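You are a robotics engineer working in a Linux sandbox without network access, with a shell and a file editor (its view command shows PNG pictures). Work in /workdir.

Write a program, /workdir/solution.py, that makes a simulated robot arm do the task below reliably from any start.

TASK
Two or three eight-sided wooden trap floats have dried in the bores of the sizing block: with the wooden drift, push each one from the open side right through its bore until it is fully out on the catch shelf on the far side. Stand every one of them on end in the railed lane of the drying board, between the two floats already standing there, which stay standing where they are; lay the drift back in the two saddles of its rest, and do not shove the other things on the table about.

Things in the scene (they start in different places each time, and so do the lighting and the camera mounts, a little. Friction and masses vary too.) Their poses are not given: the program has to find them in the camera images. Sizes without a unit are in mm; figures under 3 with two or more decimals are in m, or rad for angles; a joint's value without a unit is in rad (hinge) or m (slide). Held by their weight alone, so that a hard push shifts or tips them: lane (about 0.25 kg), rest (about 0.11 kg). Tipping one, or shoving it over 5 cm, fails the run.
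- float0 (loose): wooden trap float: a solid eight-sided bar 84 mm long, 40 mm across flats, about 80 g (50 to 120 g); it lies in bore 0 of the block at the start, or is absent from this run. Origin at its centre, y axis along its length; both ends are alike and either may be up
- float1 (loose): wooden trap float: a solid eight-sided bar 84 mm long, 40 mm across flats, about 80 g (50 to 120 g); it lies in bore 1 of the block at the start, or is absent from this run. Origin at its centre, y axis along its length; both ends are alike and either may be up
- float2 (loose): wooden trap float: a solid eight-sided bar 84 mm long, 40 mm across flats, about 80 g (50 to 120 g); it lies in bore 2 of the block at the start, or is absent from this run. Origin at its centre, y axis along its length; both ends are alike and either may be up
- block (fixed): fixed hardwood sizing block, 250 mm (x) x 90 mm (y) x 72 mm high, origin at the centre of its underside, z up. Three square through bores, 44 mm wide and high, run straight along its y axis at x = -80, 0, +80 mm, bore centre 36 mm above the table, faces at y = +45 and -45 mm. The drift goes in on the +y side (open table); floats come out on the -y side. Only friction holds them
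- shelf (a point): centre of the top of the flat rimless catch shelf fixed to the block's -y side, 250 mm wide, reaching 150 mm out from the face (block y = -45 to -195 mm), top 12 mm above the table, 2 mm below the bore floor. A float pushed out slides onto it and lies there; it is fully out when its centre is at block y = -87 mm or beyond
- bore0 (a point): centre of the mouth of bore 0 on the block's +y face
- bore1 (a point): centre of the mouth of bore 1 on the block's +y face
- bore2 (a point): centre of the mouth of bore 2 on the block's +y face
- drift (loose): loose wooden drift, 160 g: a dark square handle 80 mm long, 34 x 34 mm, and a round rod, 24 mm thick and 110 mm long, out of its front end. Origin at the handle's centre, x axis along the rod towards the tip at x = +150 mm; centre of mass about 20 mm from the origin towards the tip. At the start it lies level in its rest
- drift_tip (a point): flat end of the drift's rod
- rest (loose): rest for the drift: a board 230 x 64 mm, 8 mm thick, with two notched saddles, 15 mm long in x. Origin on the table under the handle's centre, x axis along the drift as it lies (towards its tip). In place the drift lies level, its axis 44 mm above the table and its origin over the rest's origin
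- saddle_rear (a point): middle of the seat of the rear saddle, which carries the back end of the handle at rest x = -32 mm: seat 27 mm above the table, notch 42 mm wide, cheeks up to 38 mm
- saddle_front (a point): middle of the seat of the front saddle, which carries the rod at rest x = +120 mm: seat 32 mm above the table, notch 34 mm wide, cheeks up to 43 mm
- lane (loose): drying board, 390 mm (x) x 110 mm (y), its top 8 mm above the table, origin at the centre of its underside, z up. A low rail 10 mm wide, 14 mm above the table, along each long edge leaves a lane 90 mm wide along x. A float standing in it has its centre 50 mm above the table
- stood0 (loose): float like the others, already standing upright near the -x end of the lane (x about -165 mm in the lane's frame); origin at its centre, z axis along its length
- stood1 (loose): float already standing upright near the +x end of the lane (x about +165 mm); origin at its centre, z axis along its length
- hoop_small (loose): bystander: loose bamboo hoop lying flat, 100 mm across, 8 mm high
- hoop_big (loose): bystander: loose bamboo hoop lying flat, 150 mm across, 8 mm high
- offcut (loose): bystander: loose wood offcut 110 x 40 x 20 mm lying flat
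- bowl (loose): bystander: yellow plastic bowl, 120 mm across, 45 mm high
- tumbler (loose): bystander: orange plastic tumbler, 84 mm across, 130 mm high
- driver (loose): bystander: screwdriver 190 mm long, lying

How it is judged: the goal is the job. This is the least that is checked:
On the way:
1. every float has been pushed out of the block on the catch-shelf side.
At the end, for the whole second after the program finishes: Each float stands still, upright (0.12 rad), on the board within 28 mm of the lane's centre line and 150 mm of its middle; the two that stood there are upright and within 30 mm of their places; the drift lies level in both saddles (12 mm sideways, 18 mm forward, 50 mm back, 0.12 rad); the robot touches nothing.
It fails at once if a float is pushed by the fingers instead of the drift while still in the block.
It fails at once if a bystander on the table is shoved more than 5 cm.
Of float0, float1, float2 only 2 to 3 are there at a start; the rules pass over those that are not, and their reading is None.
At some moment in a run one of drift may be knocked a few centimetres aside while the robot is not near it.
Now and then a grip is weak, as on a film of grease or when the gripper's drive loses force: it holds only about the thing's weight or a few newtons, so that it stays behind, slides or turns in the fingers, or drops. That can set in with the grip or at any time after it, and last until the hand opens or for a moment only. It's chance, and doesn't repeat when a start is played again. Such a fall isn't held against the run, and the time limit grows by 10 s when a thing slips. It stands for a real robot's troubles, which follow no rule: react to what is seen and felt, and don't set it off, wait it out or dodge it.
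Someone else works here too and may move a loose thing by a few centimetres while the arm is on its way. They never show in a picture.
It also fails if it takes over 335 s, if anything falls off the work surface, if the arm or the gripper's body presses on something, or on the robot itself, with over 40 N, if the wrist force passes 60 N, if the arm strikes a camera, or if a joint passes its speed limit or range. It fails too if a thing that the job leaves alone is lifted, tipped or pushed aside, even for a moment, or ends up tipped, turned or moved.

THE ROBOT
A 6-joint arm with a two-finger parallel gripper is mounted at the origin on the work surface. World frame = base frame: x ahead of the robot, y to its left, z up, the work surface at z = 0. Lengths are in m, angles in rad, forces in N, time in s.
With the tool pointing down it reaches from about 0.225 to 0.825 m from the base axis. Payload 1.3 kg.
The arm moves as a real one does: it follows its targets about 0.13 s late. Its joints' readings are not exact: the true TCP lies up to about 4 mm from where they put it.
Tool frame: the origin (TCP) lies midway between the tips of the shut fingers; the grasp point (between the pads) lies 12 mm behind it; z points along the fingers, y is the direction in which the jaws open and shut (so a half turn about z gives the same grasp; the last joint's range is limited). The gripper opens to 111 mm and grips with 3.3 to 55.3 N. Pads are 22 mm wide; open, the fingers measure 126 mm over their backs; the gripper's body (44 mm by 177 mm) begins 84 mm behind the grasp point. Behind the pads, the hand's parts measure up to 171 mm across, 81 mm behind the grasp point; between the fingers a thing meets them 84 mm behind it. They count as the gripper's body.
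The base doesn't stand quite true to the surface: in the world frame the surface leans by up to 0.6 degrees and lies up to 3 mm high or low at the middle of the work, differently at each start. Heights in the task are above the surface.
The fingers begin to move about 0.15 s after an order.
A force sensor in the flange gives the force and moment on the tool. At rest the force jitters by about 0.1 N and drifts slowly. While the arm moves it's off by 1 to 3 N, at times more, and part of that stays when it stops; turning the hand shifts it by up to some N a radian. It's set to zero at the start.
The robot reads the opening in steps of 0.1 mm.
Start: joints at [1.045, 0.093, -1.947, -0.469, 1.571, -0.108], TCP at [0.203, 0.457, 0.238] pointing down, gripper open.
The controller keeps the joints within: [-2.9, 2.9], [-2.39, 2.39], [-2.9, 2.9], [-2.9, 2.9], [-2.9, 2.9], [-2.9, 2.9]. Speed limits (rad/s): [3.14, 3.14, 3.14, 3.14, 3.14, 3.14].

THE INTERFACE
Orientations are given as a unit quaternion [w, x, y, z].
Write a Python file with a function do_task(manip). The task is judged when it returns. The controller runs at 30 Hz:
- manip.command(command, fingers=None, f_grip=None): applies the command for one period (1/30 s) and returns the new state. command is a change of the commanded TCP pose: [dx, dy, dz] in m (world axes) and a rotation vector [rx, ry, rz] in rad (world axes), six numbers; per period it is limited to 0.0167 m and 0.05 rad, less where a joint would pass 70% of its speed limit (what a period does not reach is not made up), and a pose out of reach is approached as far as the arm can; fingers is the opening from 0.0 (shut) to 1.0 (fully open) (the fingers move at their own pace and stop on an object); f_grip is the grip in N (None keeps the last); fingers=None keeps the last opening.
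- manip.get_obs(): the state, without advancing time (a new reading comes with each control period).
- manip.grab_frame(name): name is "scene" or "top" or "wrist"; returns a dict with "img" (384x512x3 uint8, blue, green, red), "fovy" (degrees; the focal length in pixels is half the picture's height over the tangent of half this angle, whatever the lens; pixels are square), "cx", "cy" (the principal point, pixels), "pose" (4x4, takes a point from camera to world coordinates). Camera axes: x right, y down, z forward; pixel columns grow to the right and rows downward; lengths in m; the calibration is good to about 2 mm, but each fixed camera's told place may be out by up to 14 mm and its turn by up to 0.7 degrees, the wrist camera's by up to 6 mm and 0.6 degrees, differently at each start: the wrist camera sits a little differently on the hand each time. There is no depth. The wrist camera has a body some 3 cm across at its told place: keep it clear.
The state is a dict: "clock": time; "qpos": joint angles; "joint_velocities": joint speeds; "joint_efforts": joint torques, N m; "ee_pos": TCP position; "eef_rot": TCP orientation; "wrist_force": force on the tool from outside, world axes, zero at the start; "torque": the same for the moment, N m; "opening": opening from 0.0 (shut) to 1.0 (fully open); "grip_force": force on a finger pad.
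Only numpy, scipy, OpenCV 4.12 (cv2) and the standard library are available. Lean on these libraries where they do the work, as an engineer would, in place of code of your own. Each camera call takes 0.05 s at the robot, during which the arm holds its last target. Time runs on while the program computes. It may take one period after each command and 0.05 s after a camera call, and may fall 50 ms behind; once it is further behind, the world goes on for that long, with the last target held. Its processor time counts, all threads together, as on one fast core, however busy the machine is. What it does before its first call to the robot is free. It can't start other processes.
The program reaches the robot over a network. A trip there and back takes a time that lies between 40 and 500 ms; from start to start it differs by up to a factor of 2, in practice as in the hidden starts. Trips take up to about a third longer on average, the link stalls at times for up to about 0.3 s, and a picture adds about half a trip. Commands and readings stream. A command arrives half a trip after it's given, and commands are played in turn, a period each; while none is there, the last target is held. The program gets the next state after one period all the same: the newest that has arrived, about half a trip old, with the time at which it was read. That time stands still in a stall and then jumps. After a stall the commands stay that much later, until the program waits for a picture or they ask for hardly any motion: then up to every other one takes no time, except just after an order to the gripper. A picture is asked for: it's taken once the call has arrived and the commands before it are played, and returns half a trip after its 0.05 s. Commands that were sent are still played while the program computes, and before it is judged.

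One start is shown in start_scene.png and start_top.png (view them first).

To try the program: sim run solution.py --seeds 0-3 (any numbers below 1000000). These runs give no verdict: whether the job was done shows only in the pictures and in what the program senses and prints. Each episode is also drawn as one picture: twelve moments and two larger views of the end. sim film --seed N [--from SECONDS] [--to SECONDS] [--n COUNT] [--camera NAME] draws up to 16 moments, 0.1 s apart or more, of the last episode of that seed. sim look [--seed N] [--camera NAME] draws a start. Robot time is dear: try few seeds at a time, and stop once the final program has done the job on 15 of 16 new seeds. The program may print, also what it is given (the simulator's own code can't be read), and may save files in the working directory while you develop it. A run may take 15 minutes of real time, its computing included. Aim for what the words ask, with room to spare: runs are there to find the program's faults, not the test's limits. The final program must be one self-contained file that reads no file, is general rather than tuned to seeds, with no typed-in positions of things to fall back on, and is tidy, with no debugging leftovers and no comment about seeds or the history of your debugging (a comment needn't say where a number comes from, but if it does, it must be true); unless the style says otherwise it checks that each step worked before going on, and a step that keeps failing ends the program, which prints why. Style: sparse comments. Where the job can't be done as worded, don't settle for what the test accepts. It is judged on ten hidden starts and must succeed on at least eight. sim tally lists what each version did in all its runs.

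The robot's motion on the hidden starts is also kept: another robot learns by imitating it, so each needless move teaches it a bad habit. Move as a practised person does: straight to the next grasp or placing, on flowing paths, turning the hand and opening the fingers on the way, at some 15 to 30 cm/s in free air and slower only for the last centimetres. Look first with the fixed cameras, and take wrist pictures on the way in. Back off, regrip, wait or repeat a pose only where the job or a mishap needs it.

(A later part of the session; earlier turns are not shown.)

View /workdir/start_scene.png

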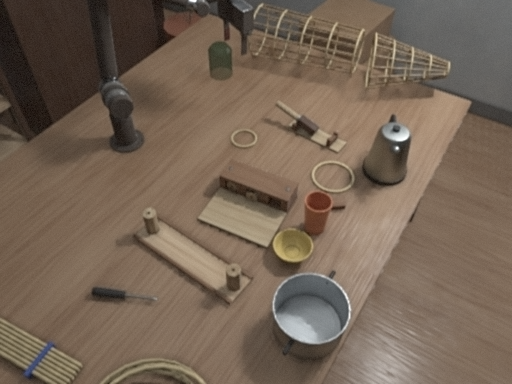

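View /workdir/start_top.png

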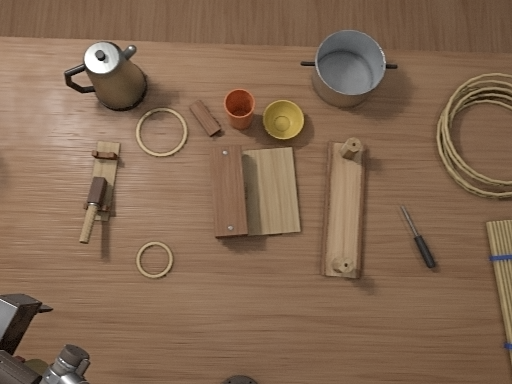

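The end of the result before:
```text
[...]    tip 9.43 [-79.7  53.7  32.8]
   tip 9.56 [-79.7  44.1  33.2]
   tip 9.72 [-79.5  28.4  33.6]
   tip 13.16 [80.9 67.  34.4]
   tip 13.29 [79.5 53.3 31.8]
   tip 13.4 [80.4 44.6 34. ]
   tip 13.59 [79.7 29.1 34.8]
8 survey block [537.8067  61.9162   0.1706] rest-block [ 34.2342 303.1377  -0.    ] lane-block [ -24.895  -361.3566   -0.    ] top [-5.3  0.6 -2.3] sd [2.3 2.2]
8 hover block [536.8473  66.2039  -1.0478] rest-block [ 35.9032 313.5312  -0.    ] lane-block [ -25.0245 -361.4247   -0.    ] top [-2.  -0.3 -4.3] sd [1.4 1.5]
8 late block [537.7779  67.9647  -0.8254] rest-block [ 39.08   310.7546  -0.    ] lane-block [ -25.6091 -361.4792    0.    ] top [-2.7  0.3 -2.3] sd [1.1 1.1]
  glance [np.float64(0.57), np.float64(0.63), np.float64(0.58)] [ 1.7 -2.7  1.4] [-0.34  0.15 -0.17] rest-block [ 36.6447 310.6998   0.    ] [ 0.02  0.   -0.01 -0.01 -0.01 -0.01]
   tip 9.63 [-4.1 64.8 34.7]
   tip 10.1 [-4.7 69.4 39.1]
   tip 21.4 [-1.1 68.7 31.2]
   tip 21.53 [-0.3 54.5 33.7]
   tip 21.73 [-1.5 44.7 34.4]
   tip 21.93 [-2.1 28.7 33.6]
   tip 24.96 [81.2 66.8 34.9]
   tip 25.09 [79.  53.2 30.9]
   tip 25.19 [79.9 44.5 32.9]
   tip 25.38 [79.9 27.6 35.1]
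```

```bash
cd /workdir; python3 - <<'E'
from show import *
log,fr,ev=loadrun(8)
sv=[e for e in ev if e[2]==[0,1]][-1][5]; w=world(fr,sv); n=len(fr)
w2=world(fr,ev[-1][5])
a=[draw(w,Picture(*fr[0]),fr[0][1]['img'],z=2.8,crop=(110,310,60,400)),draw(w,Picture(*fr[1]),fr[1][1]['img'],z=2.8,crop=(90,290,90,430)),draw(w2,Picture(*fr[n-2]),fr[n-2][1]['img'],z=2.8,crop=(110,310,60,400)),draw(w2,Picture(*fr[n-1]),fr[n-1][1]['img'],z=2.8,crop=(90,290,90,430))]
cv2.imwrite('m.png',grid(a,2))
for i in (0,n-2,1,n-1): print(fr[i][1]['pose'][:3,3],fr[i][1]['fovy'])
E
python3 show.py 8 | tail -16 | cut -c1-200; cp m.png m2.png;  python3 - <<'E'
from show import *
log,fr,ev=loadrun(8)
sv=[e for e in ev if e[2]==[0,1]][-1][5]; w=world(fr,sv); n=len(fr)
w2=world(fr,ev[-1][5])
a=[draw(w,Picture(*fr[0]),fr[0][1]['img'],z=2.8,crop=(110,310,60,400)),draw(w,Picture(*fr[1]),fr[1][1]['img'],z=2.8,crop=(90,290,90,430)),draw(w2,Picture(*fr[n-2]),fr[n-2][1]['img'],z=2.8,crop=(110,310,60,400)),draw(w2,Picture(*fr[n-1]),fr[n-1][1]['img'],z=2.8,crop=(90,290,90,430))]
cv2.imwrite('m.png',grid(a,2))
E
```

View /workdir/m.png

```text
33.9 float1 [(15, 'w')] 0.56/0.30  d=[0.1 0.2 0.5] r=[ 1.  -0.2 -0.1] hand [-0.4  0.9 -1.4] tz -0.9
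33.9 float1 [(15, 'w')] 0.57/0.30  d=[-0.  0.  0.] r=[0.  0.1 0. ] hand [-0.3  0.9 -1.5] tz -0.9
37.5 float1 [(16, 'w')] 0.45/0.11 0.48/0.10 0.35/0.14  d=[-2.3  0.2  0.5] r=[-0.2 -0.4  0.3] hand [-0.9  0.7  0.1] tz -0.9
37.6 lane [(16, 'w')] 0.50/0.12 0.60/0.13 0.59/0.12 0.58/0.09  d=[-31.1   9.5   0. ] r=[-0.   0.  -0.7] hand [-0.3  0.7  0.5] tz -0.7
40.5 float1 [(17, 'w')] 0.54/0.67 0.54/0.67 0.14/0.20 0.14/0.13  d=[ 0.1  0.6 -1.5] r=[-6.6 -0.   0.1] hand [-0.3  0.8  0. ] tz -0.8
42.3 float2 [(18, 'w')] 0.59/0.38 0.58/0.30 0.20/-0.08 0.48/0.36  d=[-4.5  2.4 -0.3] r=[ 3.2  0.3 -1.3] hand [0.7 1.  0.1] tz -0.8
42.4 float2 [(18, 'w')] 0.55/0.38 FAIL d=[0. 0. 0.] r=[0. 0. 0.] hand [0.7 1.  0.1] tz -0.8
46.0 float2 [(19, 'w')] 0.58/0.18 0.50/0.12 0.57/0.17  d=[ 1.3 -0.1  0.9] r=[ 0.  -0.1  0.3] hand [ 0.2  0.6 -0.5] tz -0.8
46.1 lane [(19, 'w')] 0.52/0.12 0.50/0.14 0.54/0.11 0.52/0.13  d=[-1.4  0.4  0. ] r=[-0.  -0.  -0.1] hand [-0.   0.8 -0.4] tz -0.8
48.8 float2 [(20, 'w')] 0.60/0.72 0.60/0.72 0.42/0.68  d=[-0.2  0.3  0.5] r=[-0.2  0.   0.2] hand [0.3 0.8 0.2] tz -0.7
49.1 float1 [(21, 't'), (22, 's')] 0.32/0.23 0.39/0.18 0.43/0.28 0.41/0.35  d=[-0.1 -4.9 -8.9] r=[-34.3   0.    0. ] hand [0.2 0.7 0.1] tz -0.7
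49.2 float2 [(21, 't'), (22, 's')] 0.35/0.21 0.44/0.24 0.41/0.36  d=[  0.1  68.8 -10.3] r=[-41.1   0.1  -0.1] hand [0.3 0.7 0.2] tz -0.7
49.3 rest [(21, 't'), (22, 's')] 0.43/0.01 0.31/-0.00 0.51/0.05 0.36/-0.05  d=[3.7 8.2 0. ] r=[ 0. -0. -2.] hand [0.3 0.7 0.2] tz -0.7
49.4 drift [(21, 't'), (22, 's')] 0.20/0.51 0.63/0.79 0.50/0.81 0.40/0.29  d=[ 5.7 12.  -2.5] r=[ 1.8 -0.8 -0.7] hand [0.3 0.7 0.2] tz -0.7
49.4 drift [(21, 't'), (22, 's')] 0.62/0.78  d=[ 0.4 -0.7  2.4] r=[-1.8  0.8  0.2] hand [0.3 0.7 0.2] tz -0.7
49.4 drift [(21, 't'), (22, 's')] 0.63/0.78  d=[ 0.1 -0.1  0. ] r=[ 0.  -0.   0.1] hand [0.3 0.7 0.2] tz -0.7
Traceback (most recent call last):
  File "<stdin>", line 6, in <module>
  File "/workdir/util.py", line 10, in grid
    return np.vstack([np.hstack(a[i:i+n]) for i in range(0,len(a),n)])
                      ~~~~~~~~~^^^^^^^^^^
ValueError: all the input array dimensions except for the concatenation axis must match exactly, but along dimension 0, the array at index 0 has size 560 and the array at index 1 has size 561
Traceback (most recent call last):
  File "<stdin>", line 6, in <module>
  File "/workdir/util.py", line 10, in grid
    return np.vstack([np.hstack(a[i:i+n]) for i in range(0,len(a),n)])
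                      ~~~~~~~~~^^^^^^^^^^
ValueError: all the input array dimensions except for the concatenation axis must match exactly, but along dimension 0, the array at index 0 has size 560 and the array at index 1 has size 561
```

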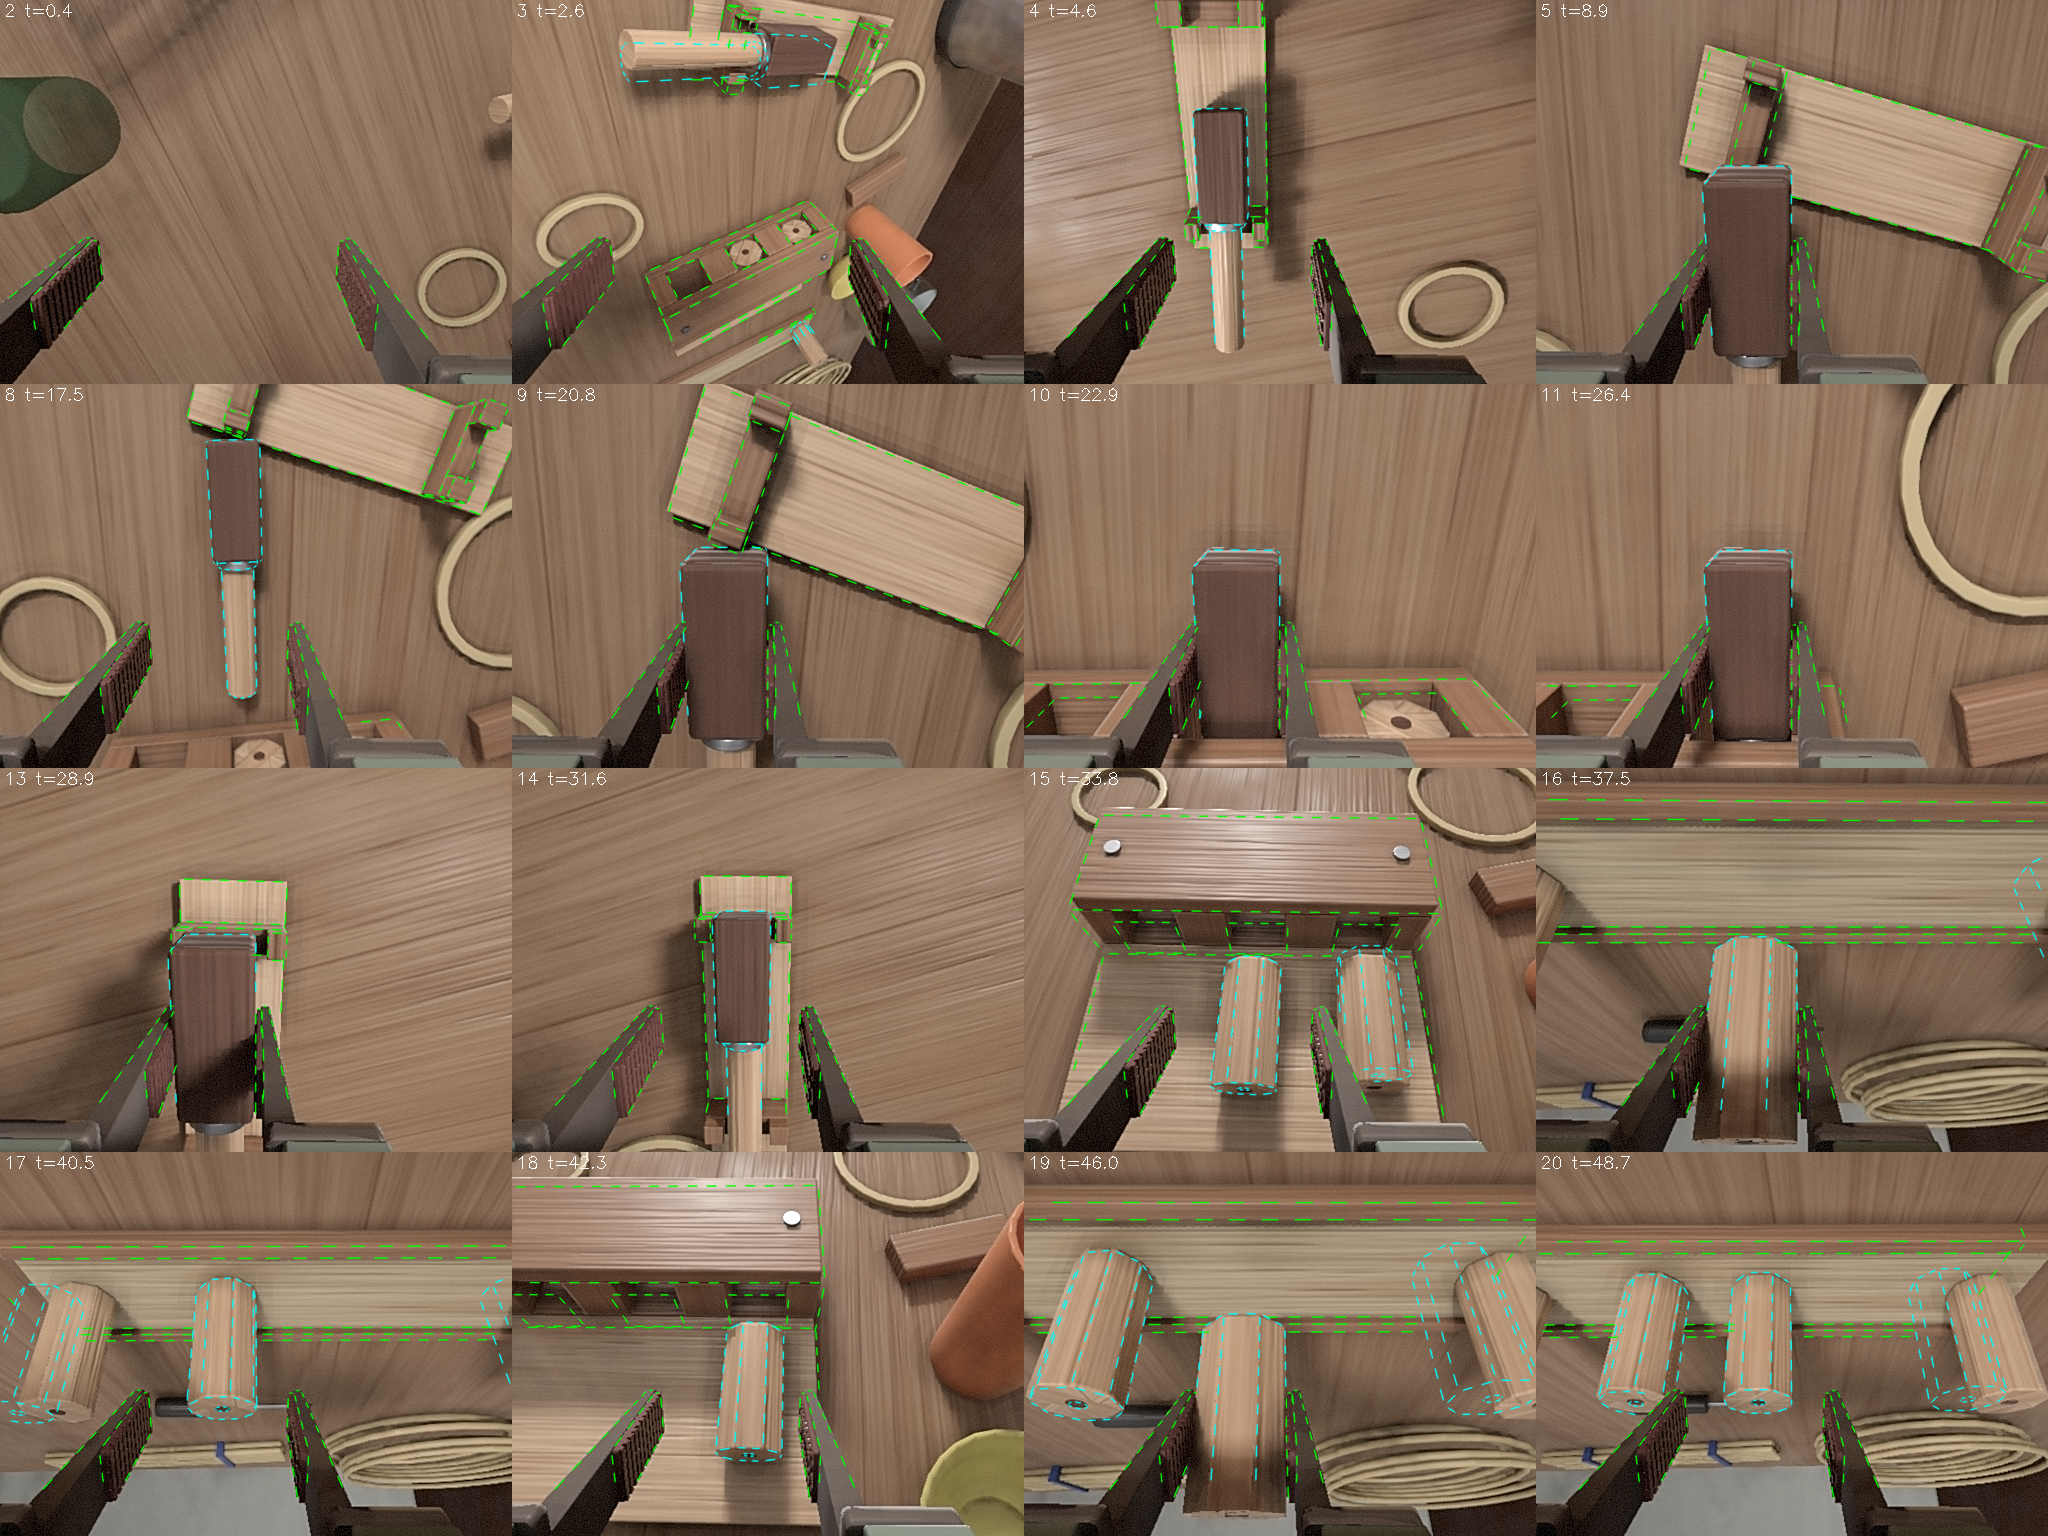

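```bash
cd /workdir; python3 - <<'E'
from ed import sub
sub('b',"np.full(len(modes), 1.2)","np.full(len(modes), 1.6)")
sub('b',"((width / 3, 1500), (width / 6, 700), (width / 12, 500), (0, 400))","((width / 2.5, 2500), (width / 5, 1200), (width / 10, 600), (0, 400))")
sub('b',"- .004 * (trial","- .003 * (trial")
sub('b',"(3 * doubt, doubt, 0)[stage], 5, 60","(4.5 * doubt, doubt, 0)[stage], 5, 70")
sub('b',"spread(2, .2)","spread(2, .27)")
sub('e',"""        self.bores = {f"float""","""        self.track("rest", pictures)
        world.fit("block", pictures, least=.3)
        self.bores = {f"float""")
E
cat > x1.py <<'E'
_o=Job.drift_grasp; _n=[0]
def _d(s):
    _n[0]+=1
    if _n[0]==2: raise Failure('probe over')
    return _o(s)
Job.drift_grasp=_d
E
python3 go.py 100-119 x1.py | grep -E "bores|seed.*:|stopped|upset" | grep -v "probe over\|drawn"; cat > t6.py <<'E'
from show import *
out=[]
for s in sys.argv[1:]:
    log,fr,ev=loadrun(s)
    g=[e for e in ev if e[2]==[3]]; w=world(fr,g[-1][5]); p=Picture(*fr[3])
    x,z=np.meshgrid(np.linspace(-.13,.13,400),np.linspace(.085,-.015,150))
    a=w.read(apply(w.pose('block'),np.dstack([x,x*0+.045,z])),p,fr[3][1]['img']); cv2.putText(a,s,(2,14),0,.5,(255,255,255)); out.append(a)
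    h=[e for e in ev if e[2]==[4]]; sv=world(fr,[e for e in ev if e[2]==[0,1]][-1][5]); w2=world(fr,h[-1][5]); T=w2.relative('drift','rest')
    print(s,'|'.join(e[3][:19] for e in g+h[:2]),'blk',((w.pose('block')-sv.pose('block'))[:3,3]*1e3).round(),((w2.pose('block')-w.pose('block'))[:3,3]*1e3).round(1),'rb',(w2.relative('rest','block')[:2,3]*1e3).round(),((w2.relative('rest','block')-sv.relative('rest','block'))[:2,3]*1e3).round(),'dr',(T[:3,3]*1e3).round(),np.degrees(np.arcsin(T[2,0])).round(1),np.degrees(np.arcsin(world(fr,h[1][5]).local['drift'][2,0])).round(1),round(T[0,0]))
cv2.imwrite('m.png',grid(out,4))
E
python3 t6.py $(seq 100 119)
```

View /workdir/m.png

```text
seed 100: ran (6.22 s, 0.82 s of it while the program computed)
    bores [ 0.17 -0.09  0.15  0.18 -0.09  0.15 -0.12 -0.05 -0.02]
seed 101: ran (6.21 s, 0.86 s of it while the program computed)
    bores [-0.42 -0.05 -0.05  0.06 -0.1   0.12  0.07 -0.11  0.1 ]
seed 102: ran (6.26 s, 0.79 s of it while the program computed)
    bores [-0.35 -0.01 -0.03  0.04 -0.12  0.11  0.13 -0.12  0.11]
seed 103: ran (6.03 s, 0.81 s of it while the program computed)
    bores [ 0.05 -0.07  0.13  0.15 -0.09  0.15 -0.47  0.   -0.04]
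seed 104: ran (6.01 s, 0.83 s of it while the program computed)
    bores [-0.29 -0.03 -0.01  0.18 -0.12  0.21  0.2  -0.12  0.21]
seed 105: ran (6.12 s, 0.82 s of it while the program computed)
    bores [ 0.06 -0.1   0.05 -0.35 -0.02 -0.04  0.04 -0.09  0.04]
seed 106: ran (6.42 s, 0.81 s of it while the program computed)
    bores [-0.41 -0.02 -0.02 -0.12 -0.04  0.03 -0.04 -0.05  0.03]
seed 107: ran (6.14 s, 0.81 s of it while the program computed)
    bores [ 0.11 -0.09  0.13  0.25 -0.11  0.16 -0.07 -0.07  0.11]
seed 108: ran (5.9 s, 0.84 s of it while the program computed)
    bores [ 0.19 -0.08  0.11  0.06 -0.08  0.1   0.19 -0.07  0.11]
seed 109: ran (6.22 s, 0.9 s of it while the program computed)
    bores [ 0.09 -0.08  0.16  0.2  -0.06  0.17  0.07 -0.08  0.15]
seed 110: ran (6.01 s, 0.85 s of it while the program computed)
    bores [ 0.05 -0.04 -0.01  0.21 -0.04  0.04  0.25 -0.03  0.04]
seed 111: ran (6.04 s, 0.83 s of it while the program computed)
    bores [ 0.08 -0.07  0.08  0.12 -0.08  0.09 -0.31 -0.   -0.03]
seed 112: ran (5.97 s, 0.88 s of it while the program computed)
    bores [ 0.13 -0.1   0.07 -0.32 -0.01 -0.03  0.07 -0.1   0.06]
seed 113: ran (6.21 s, 0.79 s of it while the program computed)
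    bores [ 0.07 -0.11  0.12 -0.3  -0.02 -0.04  0.07 -0.13  0.11]
seed 114: ran (5.93 s, 0.83 s of it while the program computed)
    bores [ 0.05 -0.08  0.13 -0.01 -0.07  0.12  0.18 -0.09  0.14]
seed 115: ran (6.02 s, 0.8 s of it while the program computed)
    bores [-0.03 -0.13  0.14  0.07 -0.13  0.16 -0.06 -0.11  0.12]
seed 116: ran (5.99 s, 0.88 s of it while the program computed)
    bores [ 0.06 -0.11  0.11 -0.01 -0.08  0.1   0.12 -0.11  0.13]
seed 117: ran (6.2 s, 0.93 s of it while the program computed)
    bores [ 0.03 -0.07  0.08  0.15 -0.09  0.09  0.04 -0.09  0.08]
seed 118: ran (5.92 s, 0.81 s of it while the program computed)
    bores [-0.25 -0.09  0.12  0.22 -0.15  0.17  0.09 -0.12  0.15]
seed 119: ran (6.31 s, 0.78 s of it while the program computed)
    bores [-0.17 -0.08  0.12  0.2  -0.11  0.17 -0.29 -0.01 -0.05]
100 0.37|0.32/-0.00 0.21/0.0|0.40|0.65/0.10 0.25/0.22|0.58/0.67 0.45/0.73 blk [-1.  6. -2.] [1.9 2.  0.3] rb [ 36. 373.] [2. 1.] dr [10. -0. 35.] 15.4 16.0 -1
101 0.50|0.59/0.01 0.18/0.03|0.54|0.73/0.16 0.22/-0.1|0.66/0.83 0.66/0.83 blk [-2.  4. -2.] [ 1.   0.3 -0.2] rb [-31. 364.] [-0.  6.] dr [ 4. -0. 36.] 16.8 16.6 -1
102 0.56|0.49/0.04 0.23/0.13|0.56|0.75/-0.01 0.21/-0.|0.64/0.73 0.52/0.81 blk [-3. -1. -2.] [-0.4 -0.2  0. ] rb [  0. 368.] [3. 2.] dr [13. -1. 35.] 14.8 15.4 -1
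103 0.59|0.52/0.06 0.14/-0.1|0.61|0.71/0.23 0.15/0.04|0.65/0.75 0.68/0.75 blk [ 4. -4. -2.] [-0.  -0.6 -0.1] rb [ 50. 352.] [-0. -4.] dr [17. -1. 34.] 14.0 14.6 -1
104 0.58|0.61/0.15 0.39/-0.0|0.59|0.75/0.08 0.16/0.06|0.63/0.73 0.40/0.74 blk [ 3.  2. -1.] [0.9 0.6 0.6] rb [-11. 351.] [ 5. -0.] dr [11. -0. 35.] 15.1 15.4 -1
105 0.57|0.50/0.19 0.48/0.18|0.61|0.68/-0.03 0.18/0.0|0.62/0.67 0.43/0.73 blk [-4. -6. -0.] [-0.2 -0.7 -0.1] rb [-16. 326.] [-1. -6.] dr [ 6.  1. 35.] 16.4 17.9 -1
106 0.65|0.00/0.00 0.13/-0.0|0.66|0.58/0.13 0.12/-0.1|0.67/0.69 0.49/0.75 blk [ 1.  4. -2.] [0.5 1.4 1.2] rb [-31. 403.] [1. 1.] dr [10.  1. 35.] 15.7 17.1 -1
107 0.56|0.29/-0.07 0.11/-0.|0.60|0.37/0.02 0.20/-0.2|0.62/0.77 0.47/0.76 blk [ 5.  6. -2.] [1.2 2.  0.6] rb [-19. 350.] [-1.  9.] dr [20.  1. 34.] 13.6 15.1 -1
108 0.52|0.52/0.11 0.23/0.03|0.53|0.66/0.15 0.26/0.17|0.65/0.82 0.67/0.73 blk [-1.  6. -1.] [0.6 1.5 0.7] rb [ 20. 359.] [3. 3.] dr [ 3.  0. 36.] 17.2 17.3 -1
109 0.58|0.59/0.43 0.58/0.33|0.56|0.71/0.23 0.19/0.08|0.69/0.78 0.42/0.78 blk [ 2.  4. -1.] [0.8 0.6 0. ] rb [-25. 315.] [5. 3.] dr [ 6.  0. 36.] 16.5 17.7 -1
110 0.42|0.26/-0.07 0.33/0.0|0.43|0.21/0.06 0.12/0.23|0.34/0.47 0.64/0.76 blk [ 1.  2. -2.] [0.  0.1 0. ] rb [ -5. 322.] [ 26. -13.] dr [ 5. 12. 37.] 16.4 16.4 -1
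111 0.61|0.38/-0.08 0.13/-0.|0.63|0.72/0.18 0.20/-0.0|0.70/0.71 0.64/0.71 blk [ 0.  5. -1.] [1.2 1.  0.2] rb [-39. 366.] [2. 6.] dr [17.  2. 34.] 13.7 13.7 -1
112 0.57|0.57/0.01 0.21/0.12|0.57|0.64/0.09 0.14/0.06|0.60/0.52 0.59/0.52 blk [ 1. -0. -2.] [ 0.5 -0.1 -0.3] rb [ 65. 342.] [-2.  4.] dr [ 2.  1. 36.] 17.5 17.4 -1
113 0.60|0.57/0.10 0.15/-0.1|0.62|0.71/0.05 0.14/-0.0|0.60/0.57 0.40/0.61 blk [-3. -0.  1.] [ 0.3 -0.  -0.3] rb [ 43. 354.] [0. 3.] dr [12.  3. 35.] 14.9 14.5 -1
114 0.67|0.60/0.18 0.33/-0.0|0.65|0.71/0.29 0.20/0.03|0.67/0.87 0.50/0.87 blk [ 3.  3. -3.] [0.7 0.4 0.3] rb [-15. 325.] [3. 0.] dr [12.  1. 33.] 16.8 16.8 -1
115 0.58|0.59/0.13 0.27/-0.0|0.58|0.70/0.17 0.20/-0.0|0.65/0.74 0.50/0.81 blk [ 2.  3. -2.] [ 0.8  1.1 -0.1] rb [  3. 350.] [5. 5.] dr [ 9. -2. 35.] 15.8 18.5 -1
116 0.62|0.52/0.03 0.53/0.05|0.62|0.65/0.09 0.15/0.24|0.59/0.61 0.46/0.68 blk [-1. -3. -1.] [0.1 0.5 0.4] rb [ 89. 327.] [-1. -4.] dr [ 9.  1. 35.] 15.6 19.8 -1
117 0.57|0.62/0.17 0.35/-0.0|0.57|0.69/0.09 0.17/0.04|0.62/0.63 0.62/0.56 blk [ 1.  2. -1.] [0.2 0.9 0.6] rb [ 18. 350.] [ 1. -1.] dr [11.  1. 35.] 16.1 16.1 -1
118 0.62|0.63/0.14 0.46/0.29|0.61|0.71/0.10 0.18/0.04|0.62/0.55 0.51/0.52 blk [ 2.  2. -1.] [0.5 0.7 0.3] rb [-54. 330.] [ 1. -0.] dr [10. -0. 35.] 15.4 16.7 -1
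119 0.60|0.61/0.33 0.60/0.33|0.61|0.78/0.07 0.18/-0.0|0.63/0.86 0.41/0.87 blk [ 3. -3. -1.] [-0.1 -0.1  0.1] rb [-75. 317.] [ 1. -4.] dr [ 6.  1. 36.] 16.3 16.5 -1
```

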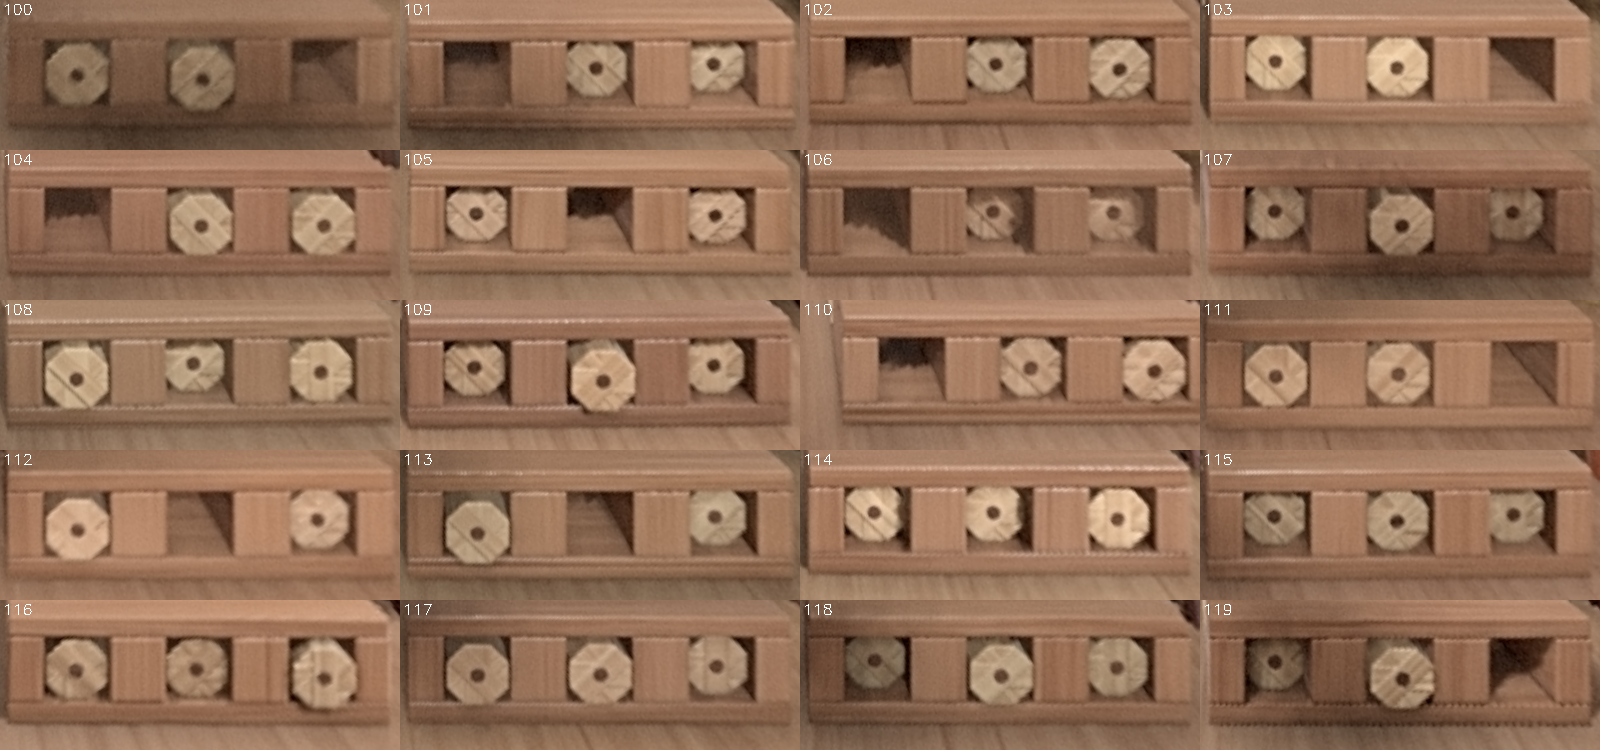

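```bash
cd /workdir; python3 show.py 107 0,1,2,3,4 | cut -c1-170; cp m.png m2.png;  python3 show.py 110 0,1,2,3,4| cut -c1-170
```

View /workdir/m.png

View /workdir/m2.png

```text
0.3 hand [(2, 'w')] 0.67   hand [0. 0. 0.] tz 0.0
0.4 lane [(0, 't'), (1, 's')] 0.51/0.26 0.51/0.26 0.47/0.30   hand [0. 0. 0.] tz -0.2
0.6 block [(0, 't'), (1, 's')] 0.62/0.40 0.44/-0.01 0.62/0.40 0.62/0.40 0.43/-0.01   hand [ 0.  0. -0.] tz -0.7
0.6 stood0 [(0, 't'), (1, 's')] 0.52/0.28 0.43/0.20  d=[ 0.1 -4.4 -1.3] r=[-0.2 -0.  -0. ] hand [ 0.  0. -0.] tz -0.7
0.7 stood1 [(0, 't'), (1, 's')] 0.51/0.33 0.50/0.28 0.47/0.22  d=[ 0.2 -4.6 -4.4] r=[-3.  -0.   0.1] hand [ 0.  0. -0.] tz -0.5
0.7 lane [(0, 't'), (1, 's')] 0.51  d=[-0.3 -1.6 -0. ] r=[ 0.   0.  -0.1] hand [ 0.  0. -0.] tz -0.5
0.8 drift [(0, 't'), (1, 's')] 0.61/0.83 0.60/0.83 0.64/0.83   hand [ 0.  0. -0.] tz -0.6
0.9 rest [(0, 't'), (1, 's')] 0.42/-0.02 0.41/-0.01 0.42/-0.02 0.22/0.06 0.42/0.01   hand [ 0.  0. -0.] tz -0.7
0.9 drift [(0, 't'), (1, 's')] 0.65  d=[-2.2 -2.2 -0.8] r=[-2.6 -0.8  0.2] hand [ 0.  0. -0.] tz -0.7
0.9 drift [(0, 't'), (1, 's')] 0.64/0.84  d=[-0.2  0.1  0.8] r=[ 2.3 -0.6  0.2] hand [ 0.  0. -0.] tz -0.7
0.9 drift [(0, 't'), (1, 's')] 0.65/0.84  d=[-0.1 -0.1 -0. ] r=[ 0.1  0.2 -0.1] hand [ 0.  0. -0.] tz -0.7
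2.4 block [(3, 'w')] 0.56  d=[ 4.7  5.4 -0. ] r=[ 0.  -0.  -0.4] hand [-6.6 -2.2 -1.1] tz -2.8
2.5 rest [(3, 'w')] 0.29/-0.07 0.11/-0.01 0.14/-0.02 0.21/-0.02 FAIL d=[0. 0. 0.] r=[0. 0. 0.] hand [-6.6 -2.2 -1.1] tz -2.8
2.5 block [(3, 'w')] 0.60  d=[0.2 0.4 0. ] r=[-0.  -0.  -0.1] hand [-7.  -2.4 -1.1] tz -2.8
4.8 rest [(4, 'w')] 0.37/0.02 0.20/-0.22 0.29/0.06 0.16/-0.16  d=[-0.7 12.   0. ] r=[ 0.  -0.  -0.4] hand [-1.7  8.5 -0.3] tz -2.3
4.8 drift [(4, 'w')] 0.62/0.77 0.47/0.76 0.63/0.77 0.48/0.77  d=[-3.5 -2.  -0.9] r=[ 0.3 -0.7  0.2] hand [-2.4  9.2 -0.3] tz -2.4
4.8 drift [(4, 'w')] 0.61/0.77  d=[-0.6  0.1  1.8] r=[-0.4  1.4 -0.1] hand [-2.8  9.1  0.1] tz -2.2
4.8 drift [(4, 'w')] 0.48/0.79 FAIL d=[0. 0. 0.] r=[0. 0. 0.] hand [-2.8  9.1  0.1] tz -2.2
0.5 hand [(2, 'w')] 0.70   hand [0. 0. 0.] tz 0.0
0.6 lane [(0, 't'), (1, 's')] 0.48/0.34 0.49/0.35 0.47/0.37   hand [0. 0. 0.] tz -0.9
0.7 block [(0, 't'), (1, 's')] 0.52/0.19 0.30/-0.03 0.50/0.14 0.20/0.10   hand [-0. -0. -0.] tz -0.7
0.7 stood0 [(0, 't'), (1, 's')] 0.20/0.08 0.19/0.03 0.20/0.07 FAIL d=[0. 0. 0.] r=[0. 0. 0.] hand [-0. -0. -0.] tz -0.7
0.8 stood1 [(0, 't'), (1, 's')] 0.24/0.04 0.36/0.31 0.38/0.25  d=[-0.1  5.8 -2.2] r=[-0.5  0.1  0. ] hand [ 0. -0. -0.] tz -0.9
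0.8 lane [(0, 't'), (1, 's')] 0.47  d=[-1.1  0.3 -0. ] r=[ 0.  0. -0.] hand [-0.  0. -0.] tz -1.0
0.9 drift [(0, 't'), (1, 's')] 0.44/0.54 0.42/0.32 0.22/0.23   hand [-0. -0.  0.] tz -1.1
1.1 rest [(0, 't'), (1, 's')] 0.36/0.15 0.44/-0.04 0.32/-0.04 0.22/-0.08 0.45/-0.05   hand [ 0. -0.  0.] tz -1.0
1.1 drift [(0, 't'), (1, 's')] 0.48  d=[0.1 0.9 3.4] r=[-1.4 -5.9  1.8] hand [-0. -0.  0.] tz -1.1
1.1 drift [(0, 't'), (1, 's')] 0.44/0.59  d=[-2.  -1.  -6.8] r=[ 2.4  0.7 -0.3] hand [-0. -0.  0.] tz -1.1
1.1 drift [(0, 't'), (1, 's')] 0.44/0.59  d=[-0.1 -0.1 -0.2] r=[-0.1  0.2 -0.1] hand [-0. -0.  0.] tz -1.1
2.6 block [(3, 'w')] 0.42  d=[2.  1.8 0. ] r=[-0.  -0.  -0.2] hand [-2.8 -0.6 -1. ] tz -2.5
2.7 rest [(3, 'w')] 0.26/-0.07 0.33/0.05 0.14/0.07 0.16/0.20  d=[ 26.8 -12.4   0. ] r=[ 0. -0.  4.] hand [-2.9 -1.4 -1.3] tz -2.5
2.7 block [(3, 'w')] 0.43  d=[0.  0.2 0. ] r=[-0.   0.  -0.1] hand [-3.2 -1.4 -1.3] tz -2.6
4.6 rest [(4, 'w')] 0.21/0.06 0.12/0.23 0.16/0.04 0.30/-0.03 FAIL d=[0. 0. 0.] r=[0. 0. 0.] hand [-2.   1.6 -0.7] tz -2.6
4.7 drift [(4, 'w')] 0.34/0.47 0.64/0.76 0.45/0.74 0.52/0.74  d=[-24.5  -0.9   8.3] r=[1.1 0.2 0.2] hand [-1.9  1.3 -0.7] tz -2.6
4.7 drift [(4, 'w')] 0.54/0.72 FAIL d=[0. 0. 0.] r=[0. 0. 0.] hand [-1.9  1.3 -0.7] tz -2.6
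```

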